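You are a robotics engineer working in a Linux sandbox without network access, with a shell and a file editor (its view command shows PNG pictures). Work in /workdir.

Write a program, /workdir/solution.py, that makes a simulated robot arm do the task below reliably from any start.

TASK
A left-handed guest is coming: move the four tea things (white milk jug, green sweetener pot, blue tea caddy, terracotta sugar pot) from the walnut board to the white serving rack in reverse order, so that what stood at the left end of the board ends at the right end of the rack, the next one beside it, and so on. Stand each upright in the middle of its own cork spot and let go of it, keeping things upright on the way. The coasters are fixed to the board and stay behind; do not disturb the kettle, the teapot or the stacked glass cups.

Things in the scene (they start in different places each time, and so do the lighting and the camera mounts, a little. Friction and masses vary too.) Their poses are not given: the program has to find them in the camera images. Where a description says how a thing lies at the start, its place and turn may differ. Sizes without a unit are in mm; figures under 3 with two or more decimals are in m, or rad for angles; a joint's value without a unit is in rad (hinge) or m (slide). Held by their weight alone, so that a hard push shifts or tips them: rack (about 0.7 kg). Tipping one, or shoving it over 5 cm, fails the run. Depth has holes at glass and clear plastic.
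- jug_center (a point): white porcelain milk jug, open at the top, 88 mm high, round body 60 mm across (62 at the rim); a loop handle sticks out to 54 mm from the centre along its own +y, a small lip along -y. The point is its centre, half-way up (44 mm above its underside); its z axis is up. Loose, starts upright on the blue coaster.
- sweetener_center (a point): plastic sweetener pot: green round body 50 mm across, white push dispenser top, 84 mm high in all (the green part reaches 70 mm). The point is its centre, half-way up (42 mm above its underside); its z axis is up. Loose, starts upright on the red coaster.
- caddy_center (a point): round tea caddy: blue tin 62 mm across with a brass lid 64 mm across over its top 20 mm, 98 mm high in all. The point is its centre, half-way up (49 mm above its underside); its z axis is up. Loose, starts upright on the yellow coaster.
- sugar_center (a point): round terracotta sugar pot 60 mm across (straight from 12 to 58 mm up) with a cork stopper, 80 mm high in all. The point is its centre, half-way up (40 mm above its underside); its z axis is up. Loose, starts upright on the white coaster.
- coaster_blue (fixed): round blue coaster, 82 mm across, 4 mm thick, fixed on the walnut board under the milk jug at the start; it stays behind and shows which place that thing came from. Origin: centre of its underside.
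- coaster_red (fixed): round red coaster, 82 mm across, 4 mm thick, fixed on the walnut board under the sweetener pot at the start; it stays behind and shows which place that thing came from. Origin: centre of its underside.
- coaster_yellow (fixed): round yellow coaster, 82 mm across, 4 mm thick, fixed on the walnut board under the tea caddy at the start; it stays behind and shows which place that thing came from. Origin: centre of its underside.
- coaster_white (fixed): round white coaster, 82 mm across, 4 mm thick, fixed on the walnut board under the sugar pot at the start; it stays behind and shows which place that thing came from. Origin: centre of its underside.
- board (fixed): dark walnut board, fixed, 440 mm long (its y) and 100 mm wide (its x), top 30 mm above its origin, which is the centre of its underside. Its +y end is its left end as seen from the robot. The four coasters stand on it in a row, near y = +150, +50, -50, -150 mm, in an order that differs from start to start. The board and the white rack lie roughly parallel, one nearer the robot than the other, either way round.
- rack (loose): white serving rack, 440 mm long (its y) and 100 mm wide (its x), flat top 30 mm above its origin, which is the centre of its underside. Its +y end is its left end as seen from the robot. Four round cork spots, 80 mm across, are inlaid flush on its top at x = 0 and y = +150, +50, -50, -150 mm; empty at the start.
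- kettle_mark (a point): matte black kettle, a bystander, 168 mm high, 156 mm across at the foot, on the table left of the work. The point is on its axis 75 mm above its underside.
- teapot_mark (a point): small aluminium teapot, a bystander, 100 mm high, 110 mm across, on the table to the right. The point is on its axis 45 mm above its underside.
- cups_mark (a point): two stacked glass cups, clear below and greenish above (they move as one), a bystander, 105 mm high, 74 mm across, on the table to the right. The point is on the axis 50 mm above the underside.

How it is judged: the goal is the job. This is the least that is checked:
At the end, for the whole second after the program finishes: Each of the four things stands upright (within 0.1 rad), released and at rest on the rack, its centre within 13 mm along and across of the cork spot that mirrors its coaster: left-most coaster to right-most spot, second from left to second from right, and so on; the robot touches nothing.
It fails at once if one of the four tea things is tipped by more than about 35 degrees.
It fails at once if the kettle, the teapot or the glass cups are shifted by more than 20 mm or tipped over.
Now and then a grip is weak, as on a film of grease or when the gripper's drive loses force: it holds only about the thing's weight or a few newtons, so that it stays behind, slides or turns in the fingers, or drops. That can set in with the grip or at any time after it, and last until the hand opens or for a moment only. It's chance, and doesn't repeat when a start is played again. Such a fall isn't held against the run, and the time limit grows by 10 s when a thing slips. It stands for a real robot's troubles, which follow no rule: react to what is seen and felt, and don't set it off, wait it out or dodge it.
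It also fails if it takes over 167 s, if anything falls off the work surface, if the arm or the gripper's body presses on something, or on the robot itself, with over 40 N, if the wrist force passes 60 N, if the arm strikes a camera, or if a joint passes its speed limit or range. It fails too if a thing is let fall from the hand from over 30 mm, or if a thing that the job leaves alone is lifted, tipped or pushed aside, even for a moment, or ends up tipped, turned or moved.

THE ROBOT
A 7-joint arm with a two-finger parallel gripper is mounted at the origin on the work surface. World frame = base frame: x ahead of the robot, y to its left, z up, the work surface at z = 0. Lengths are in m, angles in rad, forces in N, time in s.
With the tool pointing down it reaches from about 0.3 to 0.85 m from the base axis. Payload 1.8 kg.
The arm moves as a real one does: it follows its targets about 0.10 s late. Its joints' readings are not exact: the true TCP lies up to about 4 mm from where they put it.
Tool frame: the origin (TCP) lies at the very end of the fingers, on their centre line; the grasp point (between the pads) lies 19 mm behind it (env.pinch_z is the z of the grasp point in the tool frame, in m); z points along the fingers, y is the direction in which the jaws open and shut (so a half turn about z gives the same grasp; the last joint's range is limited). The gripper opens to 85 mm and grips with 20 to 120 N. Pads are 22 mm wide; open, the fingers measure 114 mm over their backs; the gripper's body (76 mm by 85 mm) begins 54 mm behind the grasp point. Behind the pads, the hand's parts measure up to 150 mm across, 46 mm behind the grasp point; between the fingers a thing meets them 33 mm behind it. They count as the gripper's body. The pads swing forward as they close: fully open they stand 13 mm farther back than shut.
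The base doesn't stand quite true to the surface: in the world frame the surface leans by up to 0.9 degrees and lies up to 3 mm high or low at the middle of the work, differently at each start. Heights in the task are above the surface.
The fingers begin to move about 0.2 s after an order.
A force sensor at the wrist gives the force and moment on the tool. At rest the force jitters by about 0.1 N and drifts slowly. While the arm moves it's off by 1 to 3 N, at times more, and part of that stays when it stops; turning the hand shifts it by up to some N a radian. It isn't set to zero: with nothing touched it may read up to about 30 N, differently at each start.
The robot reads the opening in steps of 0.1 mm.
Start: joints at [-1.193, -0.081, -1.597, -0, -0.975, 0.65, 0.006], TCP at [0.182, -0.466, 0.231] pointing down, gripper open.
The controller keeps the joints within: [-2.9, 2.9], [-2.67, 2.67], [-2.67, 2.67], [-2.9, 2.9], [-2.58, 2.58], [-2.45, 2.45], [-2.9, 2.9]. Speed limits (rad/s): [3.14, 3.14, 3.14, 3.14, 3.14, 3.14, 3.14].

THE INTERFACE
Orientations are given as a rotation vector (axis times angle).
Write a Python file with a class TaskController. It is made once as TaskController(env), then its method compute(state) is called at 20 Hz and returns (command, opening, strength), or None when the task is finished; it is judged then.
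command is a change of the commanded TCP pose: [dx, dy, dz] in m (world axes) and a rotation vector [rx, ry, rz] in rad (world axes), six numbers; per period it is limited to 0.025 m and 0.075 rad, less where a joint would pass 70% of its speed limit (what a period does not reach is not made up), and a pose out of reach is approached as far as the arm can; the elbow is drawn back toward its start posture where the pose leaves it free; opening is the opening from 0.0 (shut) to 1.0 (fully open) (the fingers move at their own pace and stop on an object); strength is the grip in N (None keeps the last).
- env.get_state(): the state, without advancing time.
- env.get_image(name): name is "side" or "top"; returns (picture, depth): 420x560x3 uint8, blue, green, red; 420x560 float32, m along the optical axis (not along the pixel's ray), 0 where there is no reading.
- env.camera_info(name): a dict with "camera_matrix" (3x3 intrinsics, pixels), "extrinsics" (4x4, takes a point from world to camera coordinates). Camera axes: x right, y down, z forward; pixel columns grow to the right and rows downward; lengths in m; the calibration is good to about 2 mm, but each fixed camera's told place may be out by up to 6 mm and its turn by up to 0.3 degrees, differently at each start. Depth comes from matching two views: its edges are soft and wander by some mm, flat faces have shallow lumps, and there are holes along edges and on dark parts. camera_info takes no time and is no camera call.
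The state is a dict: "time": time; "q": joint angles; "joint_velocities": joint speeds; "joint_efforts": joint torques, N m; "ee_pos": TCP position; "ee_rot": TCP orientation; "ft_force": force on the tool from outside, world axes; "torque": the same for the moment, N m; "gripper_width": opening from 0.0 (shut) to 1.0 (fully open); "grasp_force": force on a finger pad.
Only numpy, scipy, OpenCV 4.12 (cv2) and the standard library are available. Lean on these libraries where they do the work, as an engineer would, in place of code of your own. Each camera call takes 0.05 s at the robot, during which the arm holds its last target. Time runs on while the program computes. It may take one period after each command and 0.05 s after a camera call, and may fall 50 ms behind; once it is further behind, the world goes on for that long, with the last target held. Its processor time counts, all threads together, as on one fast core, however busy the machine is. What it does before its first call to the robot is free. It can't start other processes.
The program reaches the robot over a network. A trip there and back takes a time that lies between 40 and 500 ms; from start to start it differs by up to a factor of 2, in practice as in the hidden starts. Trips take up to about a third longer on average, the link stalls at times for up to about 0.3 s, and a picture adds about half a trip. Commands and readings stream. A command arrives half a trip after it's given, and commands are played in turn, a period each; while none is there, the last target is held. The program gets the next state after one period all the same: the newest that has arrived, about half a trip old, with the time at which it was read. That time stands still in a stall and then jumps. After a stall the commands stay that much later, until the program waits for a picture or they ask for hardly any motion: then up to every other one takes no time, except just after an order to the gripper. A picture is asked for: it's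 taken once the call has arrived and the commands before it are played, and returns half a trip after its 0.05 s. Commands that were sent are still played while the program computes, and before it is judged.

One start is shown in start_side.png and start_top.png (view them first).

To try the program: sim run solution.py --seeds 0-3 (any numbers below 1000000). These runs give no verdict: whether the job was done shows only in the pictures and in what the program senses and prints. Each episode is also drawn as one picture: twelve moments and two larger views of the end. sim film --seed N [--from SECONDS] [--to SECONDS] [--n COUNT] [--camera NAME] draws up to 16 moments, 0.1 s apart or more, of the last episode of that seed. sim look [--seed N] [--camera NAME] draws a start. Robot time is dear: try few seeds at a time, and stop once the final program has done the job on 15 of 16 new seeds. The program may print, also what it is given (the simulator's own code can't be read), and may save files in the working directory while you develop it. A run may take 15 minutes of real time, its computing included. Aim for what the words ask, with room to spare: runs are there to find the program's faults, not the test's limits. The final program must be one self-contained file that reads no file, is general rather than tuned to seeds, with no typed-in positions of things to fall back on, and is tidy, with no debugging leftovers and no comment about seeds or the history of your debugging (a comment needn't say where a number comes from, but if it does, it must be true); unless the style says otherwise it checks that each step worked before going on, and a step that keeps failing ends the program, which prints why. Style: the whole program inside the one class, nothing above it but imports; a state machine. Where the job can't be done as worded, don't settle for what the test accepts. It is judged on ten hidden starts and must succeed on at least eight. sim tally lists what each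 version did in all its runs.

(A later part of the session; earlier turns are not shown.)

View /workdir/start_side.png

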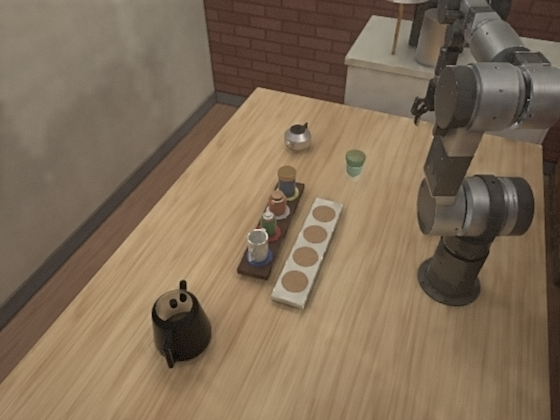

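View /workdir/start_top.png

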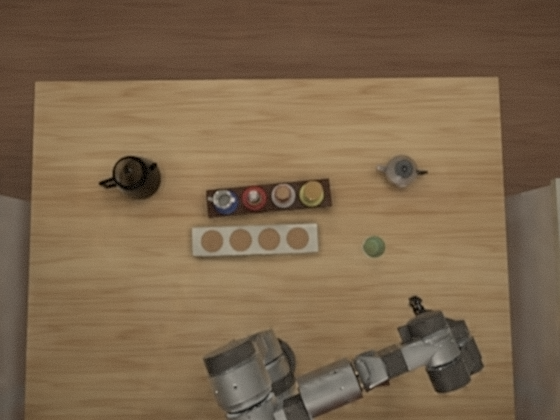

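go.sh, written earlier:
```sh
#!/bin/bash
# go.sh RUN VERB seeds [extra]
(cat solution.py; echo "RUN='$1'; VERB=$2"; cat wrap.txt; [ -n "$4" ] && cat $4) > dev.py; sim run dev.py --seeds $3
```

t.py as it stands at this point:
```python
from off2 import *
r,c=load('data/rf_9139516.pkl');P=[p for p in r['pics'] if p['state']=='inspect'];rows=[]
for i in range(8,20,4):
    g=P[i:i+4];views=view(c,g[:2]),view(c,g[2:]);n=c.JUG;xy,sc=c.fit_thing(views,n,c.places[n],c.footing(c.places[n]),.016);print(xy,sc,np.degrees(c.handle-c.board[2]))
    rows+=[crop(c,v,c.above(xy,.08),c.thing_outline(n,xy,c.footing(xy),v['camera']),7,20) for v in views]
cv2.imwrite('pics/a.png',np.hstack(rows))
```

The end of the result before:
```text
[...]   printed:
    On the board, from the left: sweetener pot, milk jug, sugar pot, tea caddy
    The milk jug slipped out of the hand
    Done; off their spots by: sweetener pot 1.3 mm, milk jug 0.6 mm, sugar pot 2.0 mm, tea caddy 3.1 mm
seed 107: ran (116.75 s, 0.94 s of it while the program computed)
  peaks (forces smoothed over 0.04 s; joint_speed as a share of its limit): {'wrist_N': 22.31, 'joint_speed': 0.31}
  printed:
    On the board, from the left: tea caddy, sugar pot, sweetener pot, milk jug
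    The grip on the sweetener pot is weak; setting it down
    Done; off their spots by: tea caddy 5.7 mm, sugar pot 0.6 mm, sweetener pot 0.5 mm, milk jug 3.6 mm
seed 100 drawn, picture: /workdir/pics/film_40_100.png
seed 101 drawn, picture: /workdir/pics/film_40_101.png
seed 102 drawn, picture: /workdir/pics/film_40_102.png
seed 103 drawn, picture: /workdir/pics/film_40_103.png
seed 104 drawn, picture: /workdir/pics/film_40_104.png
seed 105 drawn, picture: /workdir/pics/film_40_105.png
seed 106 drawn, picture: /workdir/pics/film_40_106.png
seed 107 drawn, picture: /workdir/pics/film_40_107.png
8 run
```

```bash
cd /workdir; sim run solution.py --seeds 108-115; cat > mont.py <<'E'
import cv2,glob,numpy as np
for k,seeds in enumerate((range(100,108),range(108,116))):
    t=[]
    for s in seeds:
        im=cv2.imread(sorted(glob.glob('pics/film_*_%d.png'%s))[-1])
        a=cv2.resize(im[675+120:675+320,80:500],None,fx=1.5,fy=1.5,interpolation=cv2.INTER_CUBIC);b=cv2.resize(im[675+130:675+330,600+180:600+400],None,fx=1.5,fy=1.5,interpolation=cv2.INTER_CUBIC)
        c=np.hstack([a,b]);cv2.putText(c,str(s),(5,22),0,.8,(255,255,255),2);t.append(c)
    cv2.imwrite('pics/end%d.png'%k,np.vstack([np.hstack(t[i:i+2]) for i in range(0,8,2)]))
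E
python3 mont.py
```

View /workdir/pics/end0.png

View /workdir/pics/end1.png

```text
seed 108: ran (97.49 s, 0.88 s of it while the program computed)
  peaks (forces smoothed over 0.04 s; joint_speed as a share of its limit): {'wrist_N': 19.78, 'joint_speed': 0.27}
  printed:
    On the board, from the left: milk jug, sugar pot, tea caddy, sweetener pot
    Done; off their spots by: milk jug 2.8 mm, sugar pot 2.0 mm, tea caddy 2.9 mm, sweetener pot 2.2 mm
seed 109: ran (117.56 s, 0.88 s of it while the program computed)
  peaks (forces smoothed over 0.04 s; joint_speed as a share of its limit): {'wrist_N': 19.21, 'joint_speed': 0.29}
  printed:
    On the board, from the left: tea caddy, sweetener pot, milk jug, sugar pot
    Done; off their spots by: tea caddy 3.7 mm, sweetener pot 2.0 mm, milk jug 2.1 mm, sugar pot 2.5 mm
seed 110: ran (106.14 s, 0.9 s of it while the program computed)
  peaks (forces smoothed over 0.04 s; joint_speed as a share of its limit): {'wrist_N': 12.24, 'joint_speed': 0.26}
  printed:
    On the board, from the left: milk jug, sweetener pot, tea caddy, sugar pot
    Done; off their spots by: milk jug 0.9 mm, sweetener pot 1.8 mm, tea caddy 0.5 mm, sugar pot 1.9 mm
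seed 111: ran (111.33 s, 0.96 s of it while the program computed)
  peaks (forces smoothed over 0.04 s; joint_speed as a share of its limit): {'wrist_N': 19.27, 'joint_speed': 0.27}
  printed:
    On the board, from the left: tea caddy, sweetener pot, sugar pot, milk jug
    Done; off their spots by: tea caddy 3.7 mm, sweetener pot 0.8 mm, sugar pot 0.7 mm, milk jug 1.8 mm
seed 112: ran (104.9 s, 0.89 s of it while the program computed)
  peaks (forces smoothed over 0.04 s; joint_speed as a share of its limit): {'wrist_N': 15.67, 'joint_speed': 0.27}
  printed:
    On the board, from the left: tea caddy, sugar pot, milk jug, sweetener pot
    Done; off their spots by: tea caddy 1.3 mm, sugar pot 1.0 mm, milk jug 1.6 mm, sweetener pot 1.6 mm
seed 113: ran (119.99 s, 0.9 s of it while the program computed)
  peaks (forces smoothed over 0.04 s; joint_speed as a share of its limit): {'wrist_N': 17.44, 'joint_speed': 0.27}
  printed:
    On the board, from the left: sweetener pot, tea caddy, sugar pot, milk jug
    The sweetener pot slipped out of the hand
    Done; off their spots by: sweetener pot 0.6 mm, tea caddy 0.9 mm, sugar pot 1.2 mm, milk jug 1.3 mm
seed 114: ran (109.4 s, 0.83 s of it while the program computed)
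  peaks (forces smoothed over 0.04 s; joint_speed as a share of its limit): {'wrist_N': 13.15, 'joint_speed': 0.29}
  printed:
    On the board, from the left: tea caddy, sweetener pot, sugar pot, milk jug
    Done; off their spots by: tea caddy 5.2 mm, sweetener pot 2.1 mm, sugar pot 0.9 mm, milk jug 1.5 mm
seed 115: ran (144.31 s, 1.02 s of it while the program computed)
  peaks (forces smoothed over 0.04 s; joint_speed as a share of its limit): {'wrist_N': 13.58, 'joint_speed': 0.29}
  printed:
    On the board, from the left: sugar pot, sweetener pot, milk jug, tea caddy
    The tea caddy slipped out of the hand
    Done; off their spots by: sugar pot 2.9 mm, sweetener pot 1.5 mm, milk jug 1.9 mm, tea caddy 2.7 mm
seed 108 drawn, picture: /workdir/pics/film_48_108.png
seed 109 drawn, picture: /workdir/pics/film_48_109.png
seed 110 drawn, picture: /workdir/pics/film_48_110.png
seed 111 drawn, picture: /workdir/pics/film_48_111.png
seed 112 drawn, picture: /workdir/pics/film_48_112.png
seed 113 drawn, picture: /workdir/pics/film_48_113.png
seed 114 drawn, picture: /workdir/pics/film_48_114.png
seed 115 drawn, picture: /workdir/pics/film_48_115.png
8 run
```

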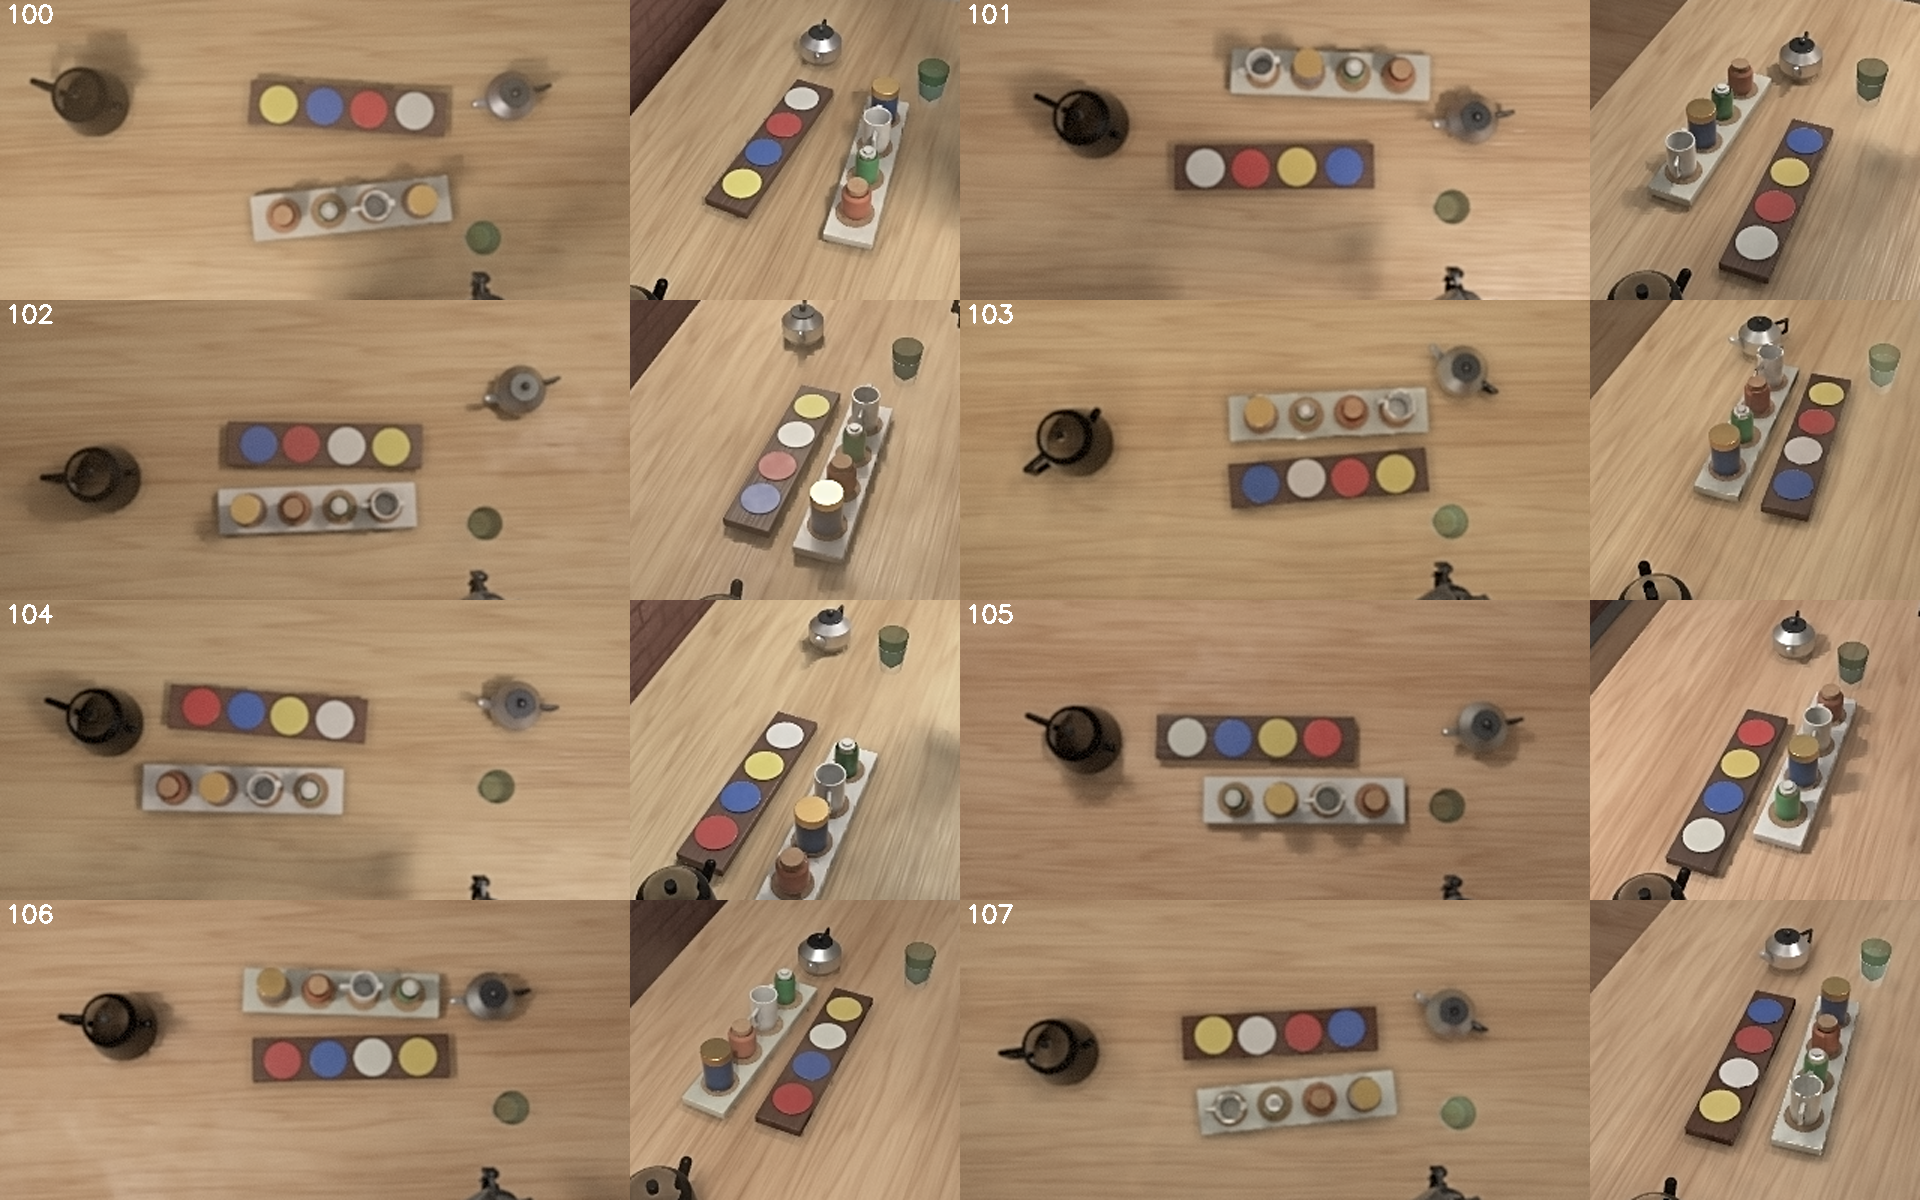

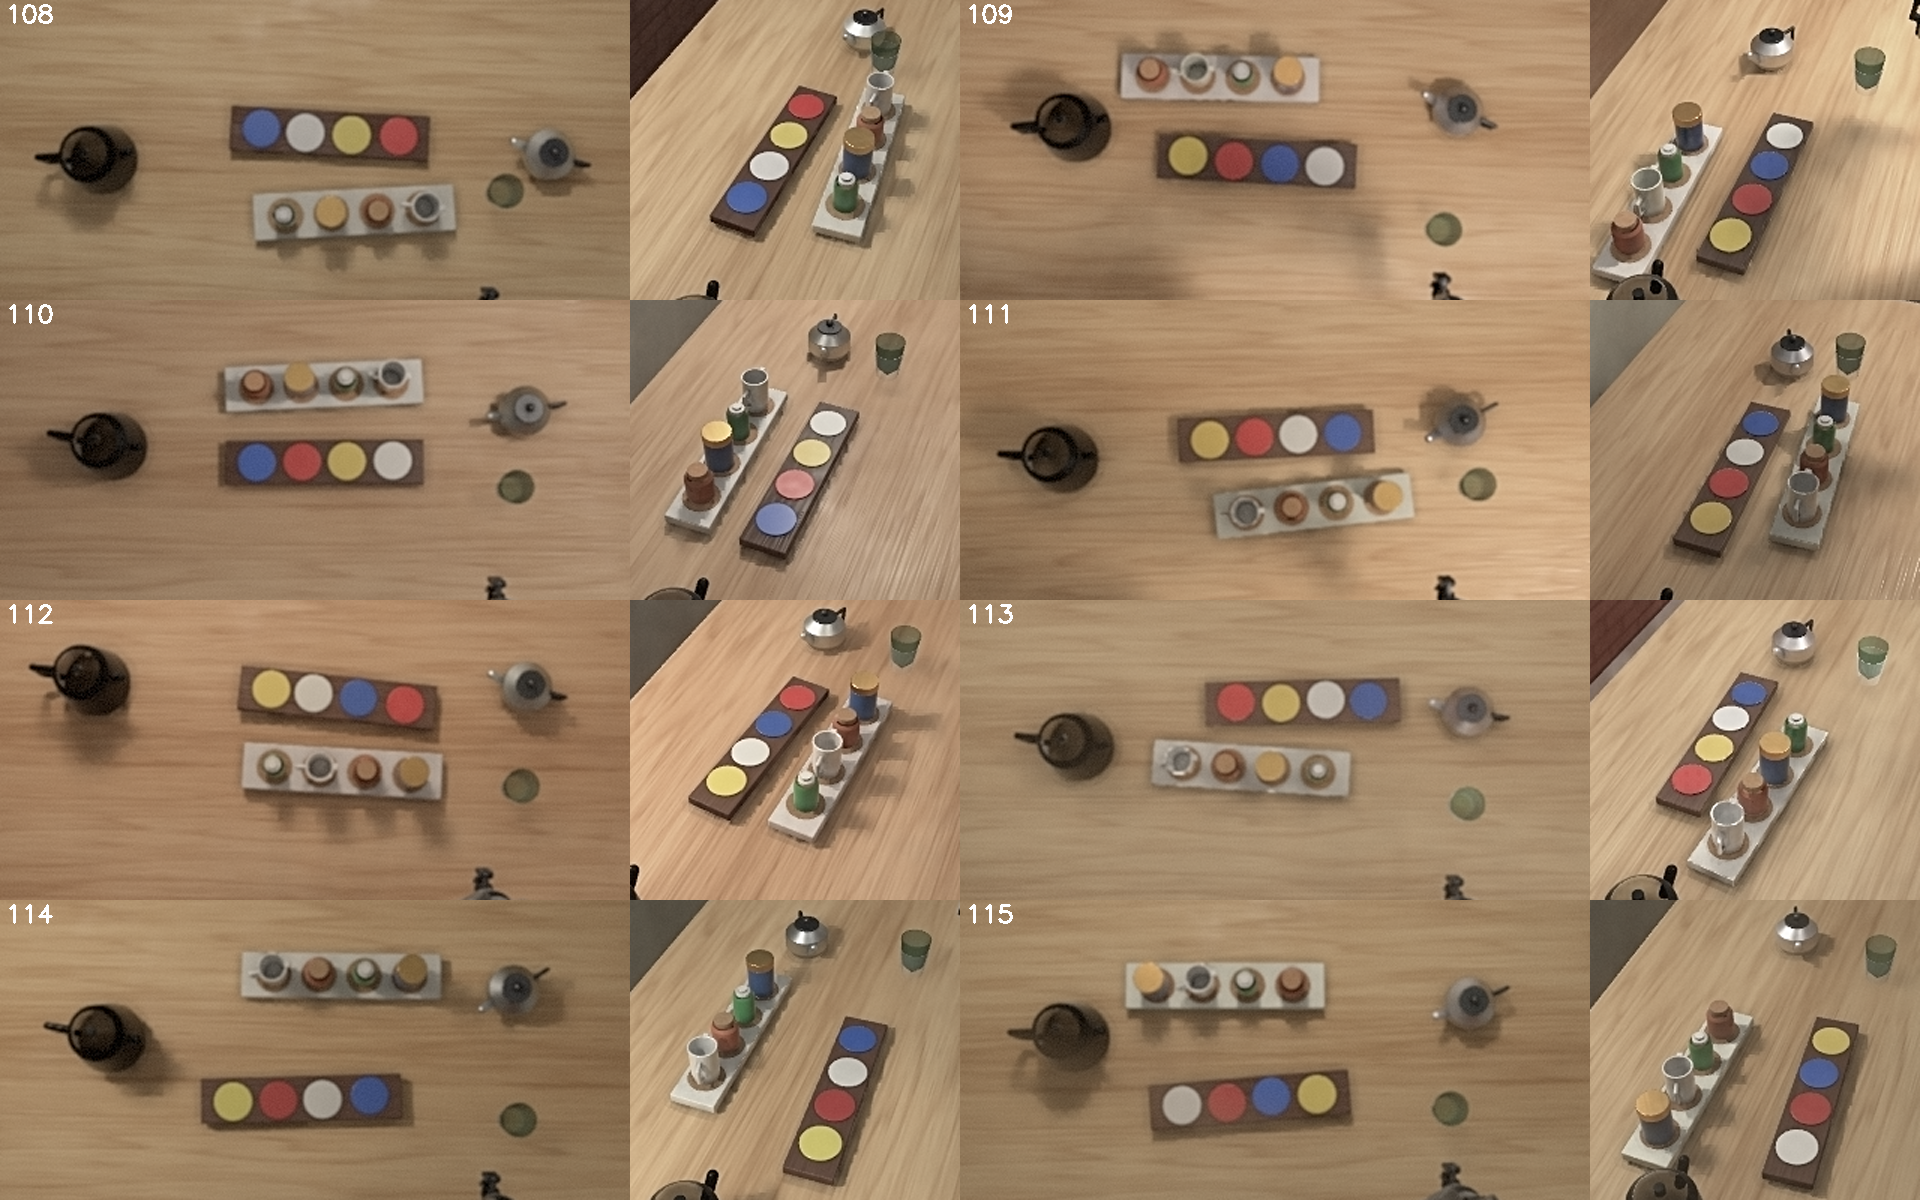

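View /workdir/pics/film_48_115.png

```bash
cd /workdir; python3 - <<'E'
import cv2,glob,numpy as np
t=[]
for s in range(100,116):
    im=cv2.imread(sorted(glob.glob('pics/film_*_%d.png'%s))[-1]).astype(int)
    d=np.clip(128+2*(im[450:675,900:1200]-im[:225,:300]),0,255).astype(np.uint8)[50:,40:240]
    t.append(cv2.resize(d,None,fx=2,fy=2,interpolation=cv2.INTER_CUBIC))
cv2.imwrite('pics/a.png',np.vstack([np.hstack(t[i:i+4]) for i in range(0,16,4)]))
E
sim tally; sed -n '440,$p' solution.py; mkdir -p dev && mv cap.py mv.py dev.py v.py p.py p2.py t.py off*.py marg.py ends.py plot.py summ.py mont.py go.sh *.txt dev/; rm -rf data __pycache__
```

View /workdir/pics/a.png

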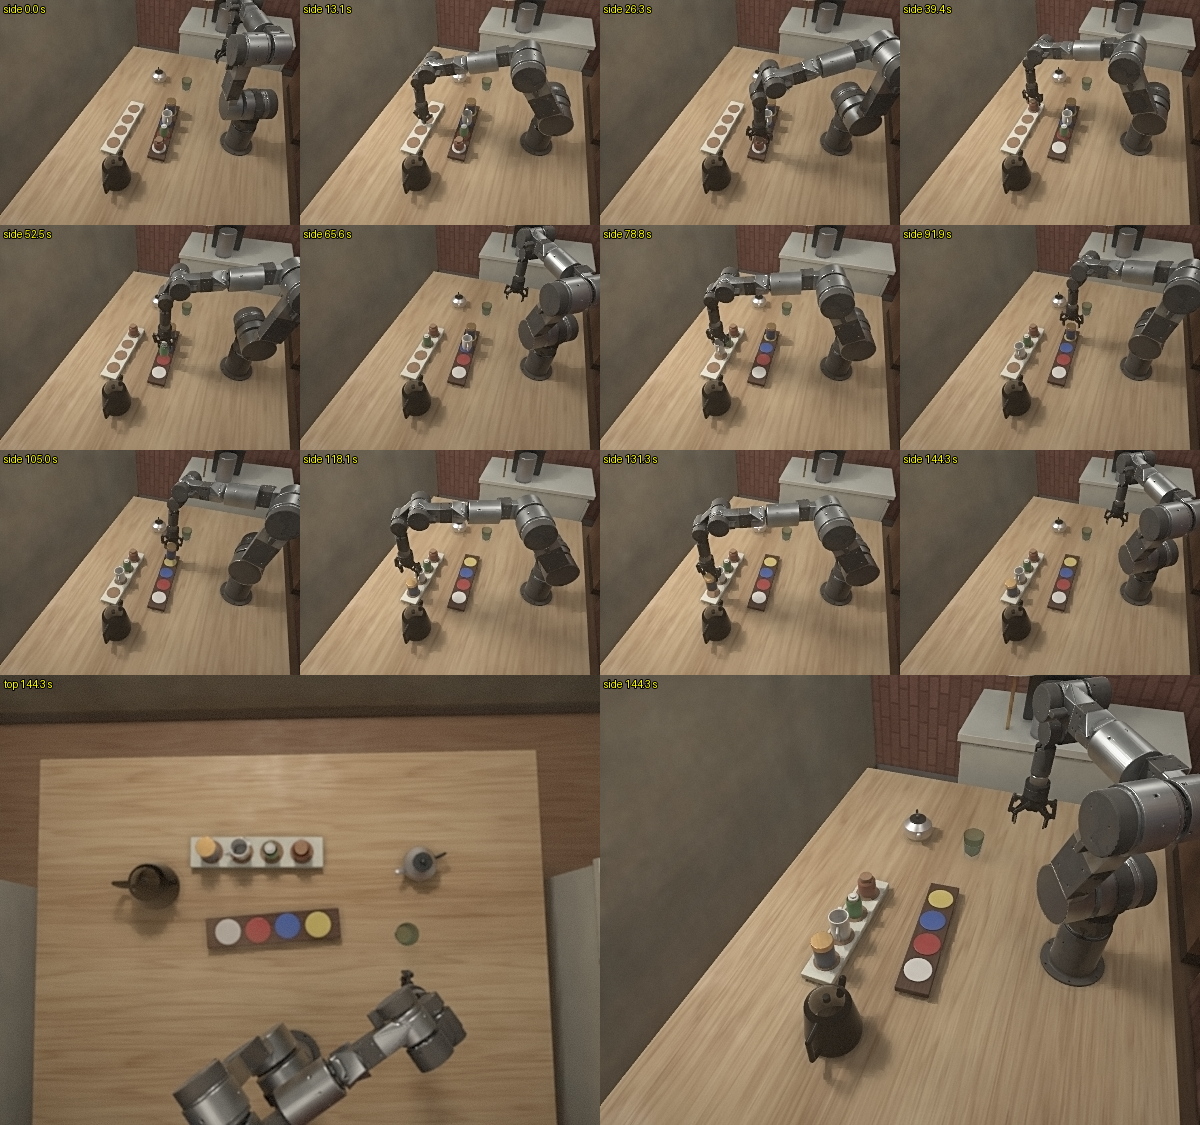

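```text
version 1, cap.py: 6 runs, on seeds 0-5; peak wrist force 1 N, highest fall 0 mm, largest shift of a thing to be left alone 0 mm
version 2, mv.py: 1 runs, on seeds 0; peak wrist force 5 N, highest fall 0 mm, largest shift of a thing to be left alone 0 mm
version 3, dev.py: 2 runs, on seeds 0-1; peak wrist force 2 N, highest fall 0 mm, largest shift of a thing to be left alone 0 mm
version 4, dev.py: 2 runs, on seeds 0-1; peak wrist force 15 N, highest fall 0 mm, largest shift of a thing to be left alone 0 mm
version 5, dev.py: 8 runs, on seeds 2-9; peak wrist force 19 N, highest fall 0 mm, largest shift of a thing to be left alone 0 mm
version 6, dev.py: 3 runs, on seeds 10-12; peak wrist force 0 N, highest fall 0 mm, largest shift of a thing to be left alone 0 mm
version 7, dev.py: 3 runs, on seeds 10-12; peak wrist force 15 N, highest fall 65 mm, largest shift of a thing to be left alone 0 mm
version 8, dev.py: 4 runs, on seeds 10-13; peak wrist force 17 N, highest fall 0 mm, largest shift of a thing to be left alone 0 mm
version 9, dev.py: 3 runs, on seeds 10-12; peak wrist force 17 N, highest fall 66 mm, largest shift of a thing to be left alone 0 mm
version 10, solution.py as it stands: 16 runs, on seeds 100-115; peak wrist force 30 N, highest fall 0 mm, largest shift of a thing to be left alone 0 mm
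    def project(self, camera, points):
        """Pixel positions of world points, with the camera's calibration shift applied."""
        info = self.cameras[camera]
        pose = info['camera_matrix'] @ info['extrinsics'][:3]
        pixels = (points + self.shift[camera]) @ pose[:, :3].T + pose[:, 3]
        return (pixels[..., :2] / pixels[..., 2:]).astype(np.float32)

    def eye(self, camera):
        return np.linalg.inv(self.cameras[camera]['extrinsics'])[:3, 3] - self.shift[camera]

    def look(self, camera, count=1):
        """Averages some pictures into a view: colour, depth and their gradients."""
        frames = [self.env.get_image(camera) for _ in range(count)]
        colour = np.mean([frame[0] for frame in frames], axis=0, dtype=np.float32)
        depths = np.array([frame[1] for frame in frames])
        depth = depths.sum(axis=0) / np.maximum((depths > 0).sum(axis=0), 1)
        filled = self.fill(depth, depth == 0).astype(np.float32)
        smooth = cv2.GaussianBlur(np.dstack([np.log(colour + 30), -filled]), (0, 0), 0.5)
        gradient = [cv2.Scharr(smooth, cv2.CV_32F, dx, 1 - dx, scale=1 / 32) for dx in (1, 0)]
        return dict(camera=camera, colour=colour, depth=depth, filled_depth=filled,
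                    gradient=gradient)

    @staticmethod
    def fill(image, holes):
        """The image with each hole given the value of the nearest pixel that has one."""
        return image[tuple(ndimage.distance_transform_edt(holes, return_indices=True)[1])]

    def cloud(self, view):
        """World points of the view's depth readings over the work area."""
        info = self.cameras[view['camera']]
        rows, columns = np.nonzero(view['depth'])
        unproject = info['extrinsics'][:3, :3].T @ np.linalg.inv(info['camera_matrix'])
        rays = np.column_stack([columns, rows, np.ones(len(rows))]) @ unproject.T
        points = self.eye(view['camera']) + rays * view['depth'][rows, columns, None]
        low, high = np.transpose(self.WORK_AREA)
        return points[np.all((points[:, :2] > low) & (points[:, :2] < high), axis=1)]

    def sample(self, view, image, points):
        """Values of an image of the view at a two-dimensional array of world points."""
        return cv2.remap(image, self.project(view['camera'], points), None, cv2.INTER_LINEAR)

    # ------------------------------------------------------------------ geometry

    @staticmethod
    def heading(angle):
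        return np.stack([np.cos(angle), np.sin(angle)], axis=-1)

    def from_row(self, row, across, along):
        """World xy of a point given in the frame of a row, whose pose is (x, y, angle)."""
        return (row[:2] + np.multiply.outer(across, self.heading(row[2]))
                + np.multiply.outer(along, self.heading(row[2] + np.pi / 2)))

    def in_row(self, row, xy):
        """The inverse of from_row: (across, along) in the last axis."""
        return (xy - row[:2]) @ self.heading(row[2] + np.array([0, np.pi / 2])).T

    def above(self, xy, height):
        """World points at a height above the table."""
        z = (xy - np.mean(self.WORK_AREA, axis=1)) @ self.slope + self.level + height
        return np.concatenate([xy, z[..., None]], axis=-1)

    def support(self, xy, margin=0.0):
        """Height of the bare table, or of the board and the rack grown by a margin."""
        on_row = [np.all(np.abs(self.in_row(row, xy)) < self.ROW_HALF + margin, axis=-1)
                  for row in (self.board, self.rack)]
        return self.ROW_TOP * np.logical_or(*on_row)

    def footing(self, xy):
        """Height of the underside of a thing that stands at xy."""
        coasters = self.from_row(self.board, 0, np.array(self.SLOTS))
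        if np.linalg.norm(coasters - xy, axis=1).min() < self.COASTER_RADIUS:
            return self.COASTER_TOP
        return float(self.support(xy, 0.012))

    @staticmethod
    def grid(reach, step):
        """Square grid of xy offsets, one to a row."""
        ticks = np.arange(-reach, reach + step / 2, step)
        return np.stack(np.meshgrid(ticks, ticks), axis=-1).reshape(-1, 2)

    def work_grid(self, step):
        ticks = [np.arange(low, high, step) for low, high in self.WORK_AREA]
        return np.stack(np.meshgrid(*ticks, indexing='ij'), axis=-1)

    # ------------------------------------------------------------------ outline matching
    # An outline is an array of rows (point, tangent, tint).
    # It runs anticlockwise in the picture around the region that has the tint.

    def arc(self, centre, radius, angles, tint):
        flat = np.zeros((len(angles), 1))
        points = centre + np.hstack([radius * self.heading(angles), flat])
        tangents = np.hstack([self.heading(angles + np.pi / 2), flat])
        return np.hstack([points, tangents, np.tile(self.TINTS[tint], (len(angles), 1))])

    def line(self, start, end, count, tint):
        tangent = (end - start) / np.linalg.norm(end - start)
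        return np.hstack([np.linspace(start, end, count),
                          np.tile([*tangent, *self.TINTS[tint]], (count, 1))])

    def edge_score(self, view, outline, offsets):
        """How well the picture shows the outline (-1 to 1), for each 3D offset of it."""
        points, tangents, tints = np.split(outline, [3, 6], axis=1)
        along = (self.project(view['camera'], points + 0.001 * tangents)
                 - self.project(view['camera'], points))
        along /= np.linalg.norm(along, axis=1, keepdims=True)
        gx, gy = (self.sample(view, g, points + offsets[:, None]) for g in view['gradient'])
        inward = gx * along[:, 1:] - gy * along[:, :1]
        steps = np.dstack([inward, np.linalg.norm(inward[..., :3], axis=-1)])
        return np.tanh(np.einsum('mnc,nc->mn', steps, tints) / 0.25).mean(axis=1)

    def spots_outline(self, rack):
        angles = np.linspace(0, 2 * np.pi, 40, endpoint=False)
        centres = self.above(self.from_row(rack, 0, np.array(self.SLOTS)), self.ROW_TOP)
        return np.vstack([self.arc(c, self.SPOT_RADIUS, angles, 'cork') for c in centres])

    def board_outline(self, board):
        signs = np.array([[1, 1], [-1, 1], [-1, -1], [1, -1]])
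        corners = self.above(self.from_row(board, *(signs * self.ROW_HALF).T), self.ROW_TOP)
        return np.vstack([self.line(corners[i - 1], corners[i], 30, 'dark') for i in range(4)])

    def thing_outline(self, name, xy, foot, camera):
        shape = self.THINGS[name]
        toward = self.eye(camera)[:2] - xy
        facing = np.arctan2(toward[1], toward[0])
        near = facing + np.linspace(-1.4, 1.4, 16)
        spans = dict(near=near, far=near + np.pi, all=np.append(near, near + np.pi))
        parts = []
        for radius, height, tint, from_top, from_side in shape['rings']:
            span = from_top if camera == 'top' else from_side
            if span:
                parts.append(self.arc(self.above(xy, foot + height), radius, spans[span], tint))
        if camera == 'side':
            for side in (-1, 1):
                edge = xy + shape['radius'] * self.heading(facing + side * np.pi / 2)
                start, end = (self.above(edge, foot + h) for h in shape['wall'][::side])
                parts.append(self.line(start, end, 16, shape['tint']))
        return np.vstack(parts)

    def search(self, score, reach):
        """The 2D offset within reach that maximises score, coarse to fine."""
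        best = np.zeros(2)
        for offsets in (self.grid(reach, 0.002), self.grid(0.002, 0.0004)):
            best = (best + offsets)[np.argmax(score(best + offsets))]
        return best

    def fit_row(self, views, outline, guess, reach):
        """Refines the pose of the board or the rack; returns it and its edge score."""
        def score(pose, offsets=np.zeros((1, 2))):
            level = np.pad(offsets, ((0, 0), (0, 1)))
            return np.mean([self.edge_score(view, outline(pose), level) for view in views], axis=0)

        start = guess + np.append(self.search(lambda offsets: score(guess, offsets), reach), 0)
        simplex = start + np.vstack([np.zeros(3), np.diag([0.002, 0.002, 0.02])])
        fit = optimize.minimize(lambda pose: -score(pose)[0], start, method='Nelder-Mead',
                                options=dict(initial_simplex=simplex, xatol=2e-4))
        return fit.x, -fit.fun

    def fit_thing(self, views, name, guess, foot, reach):
        """Refines the place of an upright thing; returns it and its edge score in each view."""
        outlines = [self.thing_outline(name, guess, foot, view['camera']) for view in views]

        def scores(offsets):
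            level = np.pad(offsets, ((0, 0), (0, 1)))
            return np.array([self.edge_score(*pair, level) for pair in zip(views, outlines)])

        offset = self.search(lambda offsets: scores(offsets).sum(axis=0), reach)
        return guess + offset, scores(offset[None])[:, 0]

    # ------------------------------------------------------------------ finding things

    def table_plane(self, points):
        """Slope in x and y and mid height of the table in a point cloud."""
        design = np.column_stack([points[:, :2] - np.mean(self.WORK_AREA, axis=1),
                                  np.ones(len(points))])
        plane = np.array([0, 0, np.median(points[:, 2])])
        for band in (0.02, 0.015, 0.012):
            near = np.abs(design @ plane - points[:, 2]) < band
            plane = np.linalg.lstsq(design[near], points[near, 2], rcond=None)[0]
        return plane

    def height_map(self, top, step):
        """Heights over the work grid from the top view, holes filled from their neighbours."""
        points = self.cloud(top)
        plane = self.table_plane(points)
        heights = (points[:, 2] - plane[2]
                   - (points[:, :2] - np.mean(self.WORK_AREA, axis=1)) @ plane[:2])
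        result = np.full(self.work_grid(step).shape[:2], -np.inf, np.float32)
        cells = np.round((points[:, :2] - np.array(self.WORK_AREA)[:, 0]) / step).astype(int)
        np.maximum.at(result, tuple(np.minimum(cells, np.array(result.shape) - 1).T), heights)
        return self.fill(result, np.isinf(result))

    def match_row(self, feature, step, with_spots):
        """Rough pose of the row-shaped patch in a feature map over the work grid."""
        half = np.round((self.ROW_HALF + [0.06, 0.03]) / step).astype(int)
        window = np.moveaxis(np.mgrid[-half[0]:half[0] + 1, -half[1]:half[1] + 1], 0, -1) * step
        padded = np.pad(feature.astype(np.float32), [(n, n) for n in half], mode='edge')
        matches = []
        for angle in np.radians(np.arange(-24, 25, 2)):
            local = self.in_row(np.array([0, 0, angle]), window)
            pattern = np.all(np.abs(local) < self.ROW_HALF, axis=-1)
            for along in self.SLOTS if with_spots else ():
                pattern &= np.linalg.norm(local - [0, along], axis=-1) > self.SPOT_RADIUS
            response = cv2.matchTemplate(padded, pattern.astype(np.float32), cv2.TM_CCOEFF_NORMED)
            _, value, _, (column, row) = cv2.minMaxLoc(response)
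            matches.append((value, row, column, angle))
        value, row, column, angle = max(matches)
        return np.append(self.work_grid(step)[row, column], angle), value

    def locate_rows(self, top, side):
        """Finds the table's slope, the rack and the board; tells whether both were seen."""
        step = self.MAP_STEP
        self.slope = np.mean([self.table_plane(self.cloud(v))[:2] for v in (top, side)], axis=0)
        cells = self.work_grid(step)
        heights = self.height_map(top, step)
        raised = np.clip(heights / self.ROW_TOP, 0, 1) * (heights < 0.2)
        blue, _, red = np.moveaxis(
            self.sample(top, top['colour'], self.above(cells, self.ROW_TOP)), -1, 0)
        whiteness = blue / (red + 1) * np.minimum(blue / np.median(blue), 1.5)
        rack, rack_match = self.match_row(whiteness * (heights < 0.06), step, True)
        off_rack = np.any(np.abs(self.in_row(rack, cells)) > self.ROW_HALF + 0.01, axis=-1)
        board, board_match = self.match_row(raised * off_rack, step, False)
        self.rack, _ = self.fit_row([top], self.spots_outline, rack, 0.006)
        self.board, _ = self.fit_row([top], self.board_outline, board, 0.012)
        bystanders = (heights > 0.03) & (self.support(cells, 0.03) == 0)
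        self.clutter = ndimage.binary_dilation(bystanders, iterations=4)
        return min(rack_match, board_match) > 0.55

    def align_cameras(self, side):
        """Shifts the top camera so that it sees the rack where the side camera does."""
        rack, score = self.fit_row([side], self.spots_outline, self.rack, 0.03)
        if score < 0.2:
            return False
        error = self.rack[:2] - rack[:2]
        self.shift['top'][:2] += error
        self.move_scene(-error)
        return True

    def fingertip_shift(self, side):
        """Where the side camera sees the shut fingertips, less where the arm says they are."""
        tips = np.array(self.env.get_state()['ee_pos'])
        sight = (self.eye('side') - tips) / np.linalg.norm(self.eye('side') - tips)
        right = np.cross([0, 0, 1], sight) / np.linalg.norm(sight[:2])
        plane = np.array([right, np.cross(sight, right)])
        # The grey pads vary with the light; the black backs of the fingers end a little higher.
        ends = tips + 0.011 * np.cross(right, [0, 0, 1]) + [0, 0, 0.0125]
        outer, inner, up = 0.0135 * right, 0.008 * right, np.array([0, 0, 0.003])
        edges = ((-outer + 8 * up, -outer + up), (-0.9 * outer, -inner),
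                 (inner, 0.9 * outer), (outer + up, outer + 8 * up))
        outline = np.vstack([self.line(ends + a, ends + b, 6, 'dark') for a, b in edges])

        def score(offsets):
            return self.edge_score(side, outline, offsets @ plane)

        best = self.search(score, 0.02)
        return best @ plane if score(best[None])[0] > 0.25 else None

    def identify(self, views):
        """Matches the four things to the four coasters; tells whether all were seen."""
        names = list(self.THINGS)
        fits = [[self.fit_thing(views, name, self.from_row(self.board, 0, along),
                                self.COASTER_TOP, 0.016) for name in names]
                for along in self.SLOTS]
        scores = np.array([[score.mean() for _, score in slot] for slot in fits])
        slots, kinds = optimize.linear_sum_assignment(-scores)
        self.order = [names[kind] for kind in kinds]
        self.places = {names[kind]: fits[slot][kind][0] for slot, kind in zip(slots, kinds)}
        self.handle = self.handle_direction(views[0])
        return scores[slots, kinds].min() > 0.08

    def handle_direction(self, top):
        """Direction of the white bar that sticks out from the jug on the board."""
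        def score(angle):
            corners = self.above(self.from_row(
                np.append(self.places[self.JUG], angle), np.array([0.038, 0.052, 0.052, 0.038]),
                np.array([-0.005, -0.005, 0.005, 0.005])), self.COASTER_TOP + 0.07)
            outline = np.vstack([self.line(*corners[i:i + 2], 6, 'white') for i in (0, 2)])
            return self.edge_score(top, outline, np.zeros((1, 3)))[0]

        return max(np.radians(np.arange(0, 360, 4)), key=score)

    def wall_misfit(self, side, name, xy):
        """How far behind the upper wall of a thing standing at xy the side camera's depth is."""
        shape, toward = self.THINGS[name], self.eye('side')[:2] - xy
        angles = np.arctan2(toward[1], toward[0]) + np.linspace(-0.7, 0.7, 9)
        wall = self.above(xy + shape['radius'] * self.heading(angles),
                          self.footing(xy) + shape['wall'][1] - 0.01)
        expected = (wall - self.eye('side')) @ self.cameras['side']['extrinsics'][2, :3]
        return np.median(self.sample(side, side['filled_depth'], wall[None]) - expected)

    def find_upright(self, views, heights, name, guess, reach):
        """The place of the thing if both outline and depth show it upright near the guess."""
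        xy, _ = self.fit_thing(views, name, guess, self.footing(guess), reach)
        xy, scores = self.fit_thing(views, name, xy, self.footing(xy), 0.006)
        middle = np.linalg.norm(self.work_grid(self.MAP_STEP) - xy, axis=-1) < 0.01
        if scores.mean() < self.THINGS[name]['least_score'] or not middle.any():
            return None
        crown = np.median(heights[middle]) - self.footing(xy)
        upright = (abs(crown - self.THINGS[name]['crown']) < 0.022
                   and self.wall_misfit(views[1], name, xy) < 0.04)
        return xy if upright else None

    def strays(self, heights, known):
        """Centres of the largest raised patches that are neither bystanders nor known things."""
        cells = self.work_grid(self.MAP_STEP)
        raised = (heights - self.support(cells, 0.008) > 0.025) & (heights < 0.16) & ~self.clutter
        for name in known:
            for centre, radius in self.discs(name, self.places[name]):
                raised &= np.linalg.norm(cells - centre, axis=-1) > radius + 0.012
        groups, _ = ndimage.label(ndimage.binary_dilation(raised, iterations=3))
        largest = np.argsort(-np.bincount(groups[raised], minlength=1)[1:])[:4] + 1
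        patches = [cells[raised & (groups == label)] for label in largest]
        return [(patch.min(axis=0) + patch.max(axis=0)) / 2 for patch in patches if len(patch) > 20]

    def update_places(self, views):
        """Finds each thing where it is expected, or else elsewhere; returns those not found."""
        heights = self.height_map(views[0], self.MAP_STEP)
        known = []

        def seek(name, guesses, reach):
            for guess in guesses:
                xy = self.find_upright(views, heights, name, guess, reach)
                if xy is not None and self.gap(name, xy[None], known) > -0.006:
                    self.places[name] = xy
                    known.append(name)
                    return

        for name in sorted(self.order, key=lambda name: name == self.current):
            seek(name, [self.places[name]], 0.016)
        for name in self.order:
            if name not in known:
                seek(name, self.strays(heights, known), 0.024)
        return [name for name in self.order if name not in known]
```

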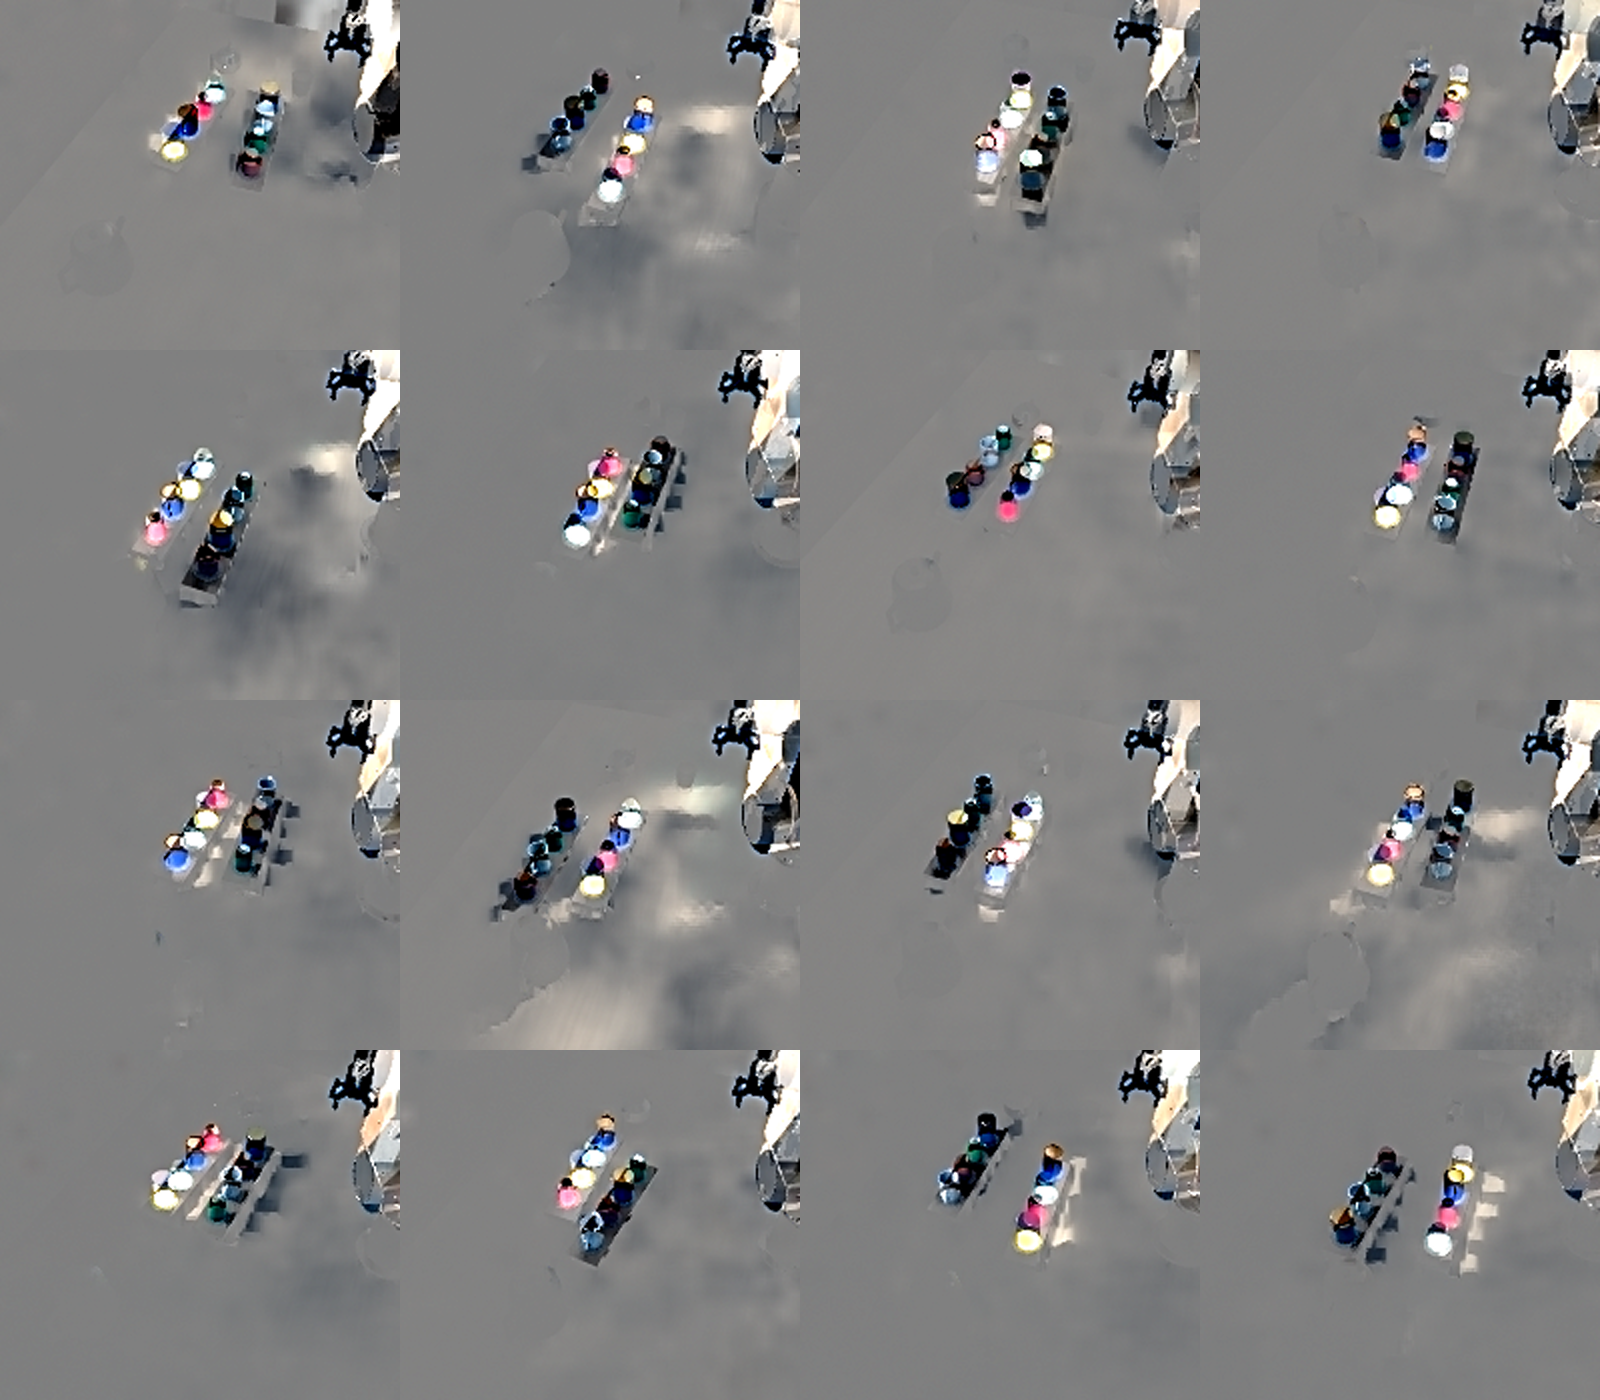

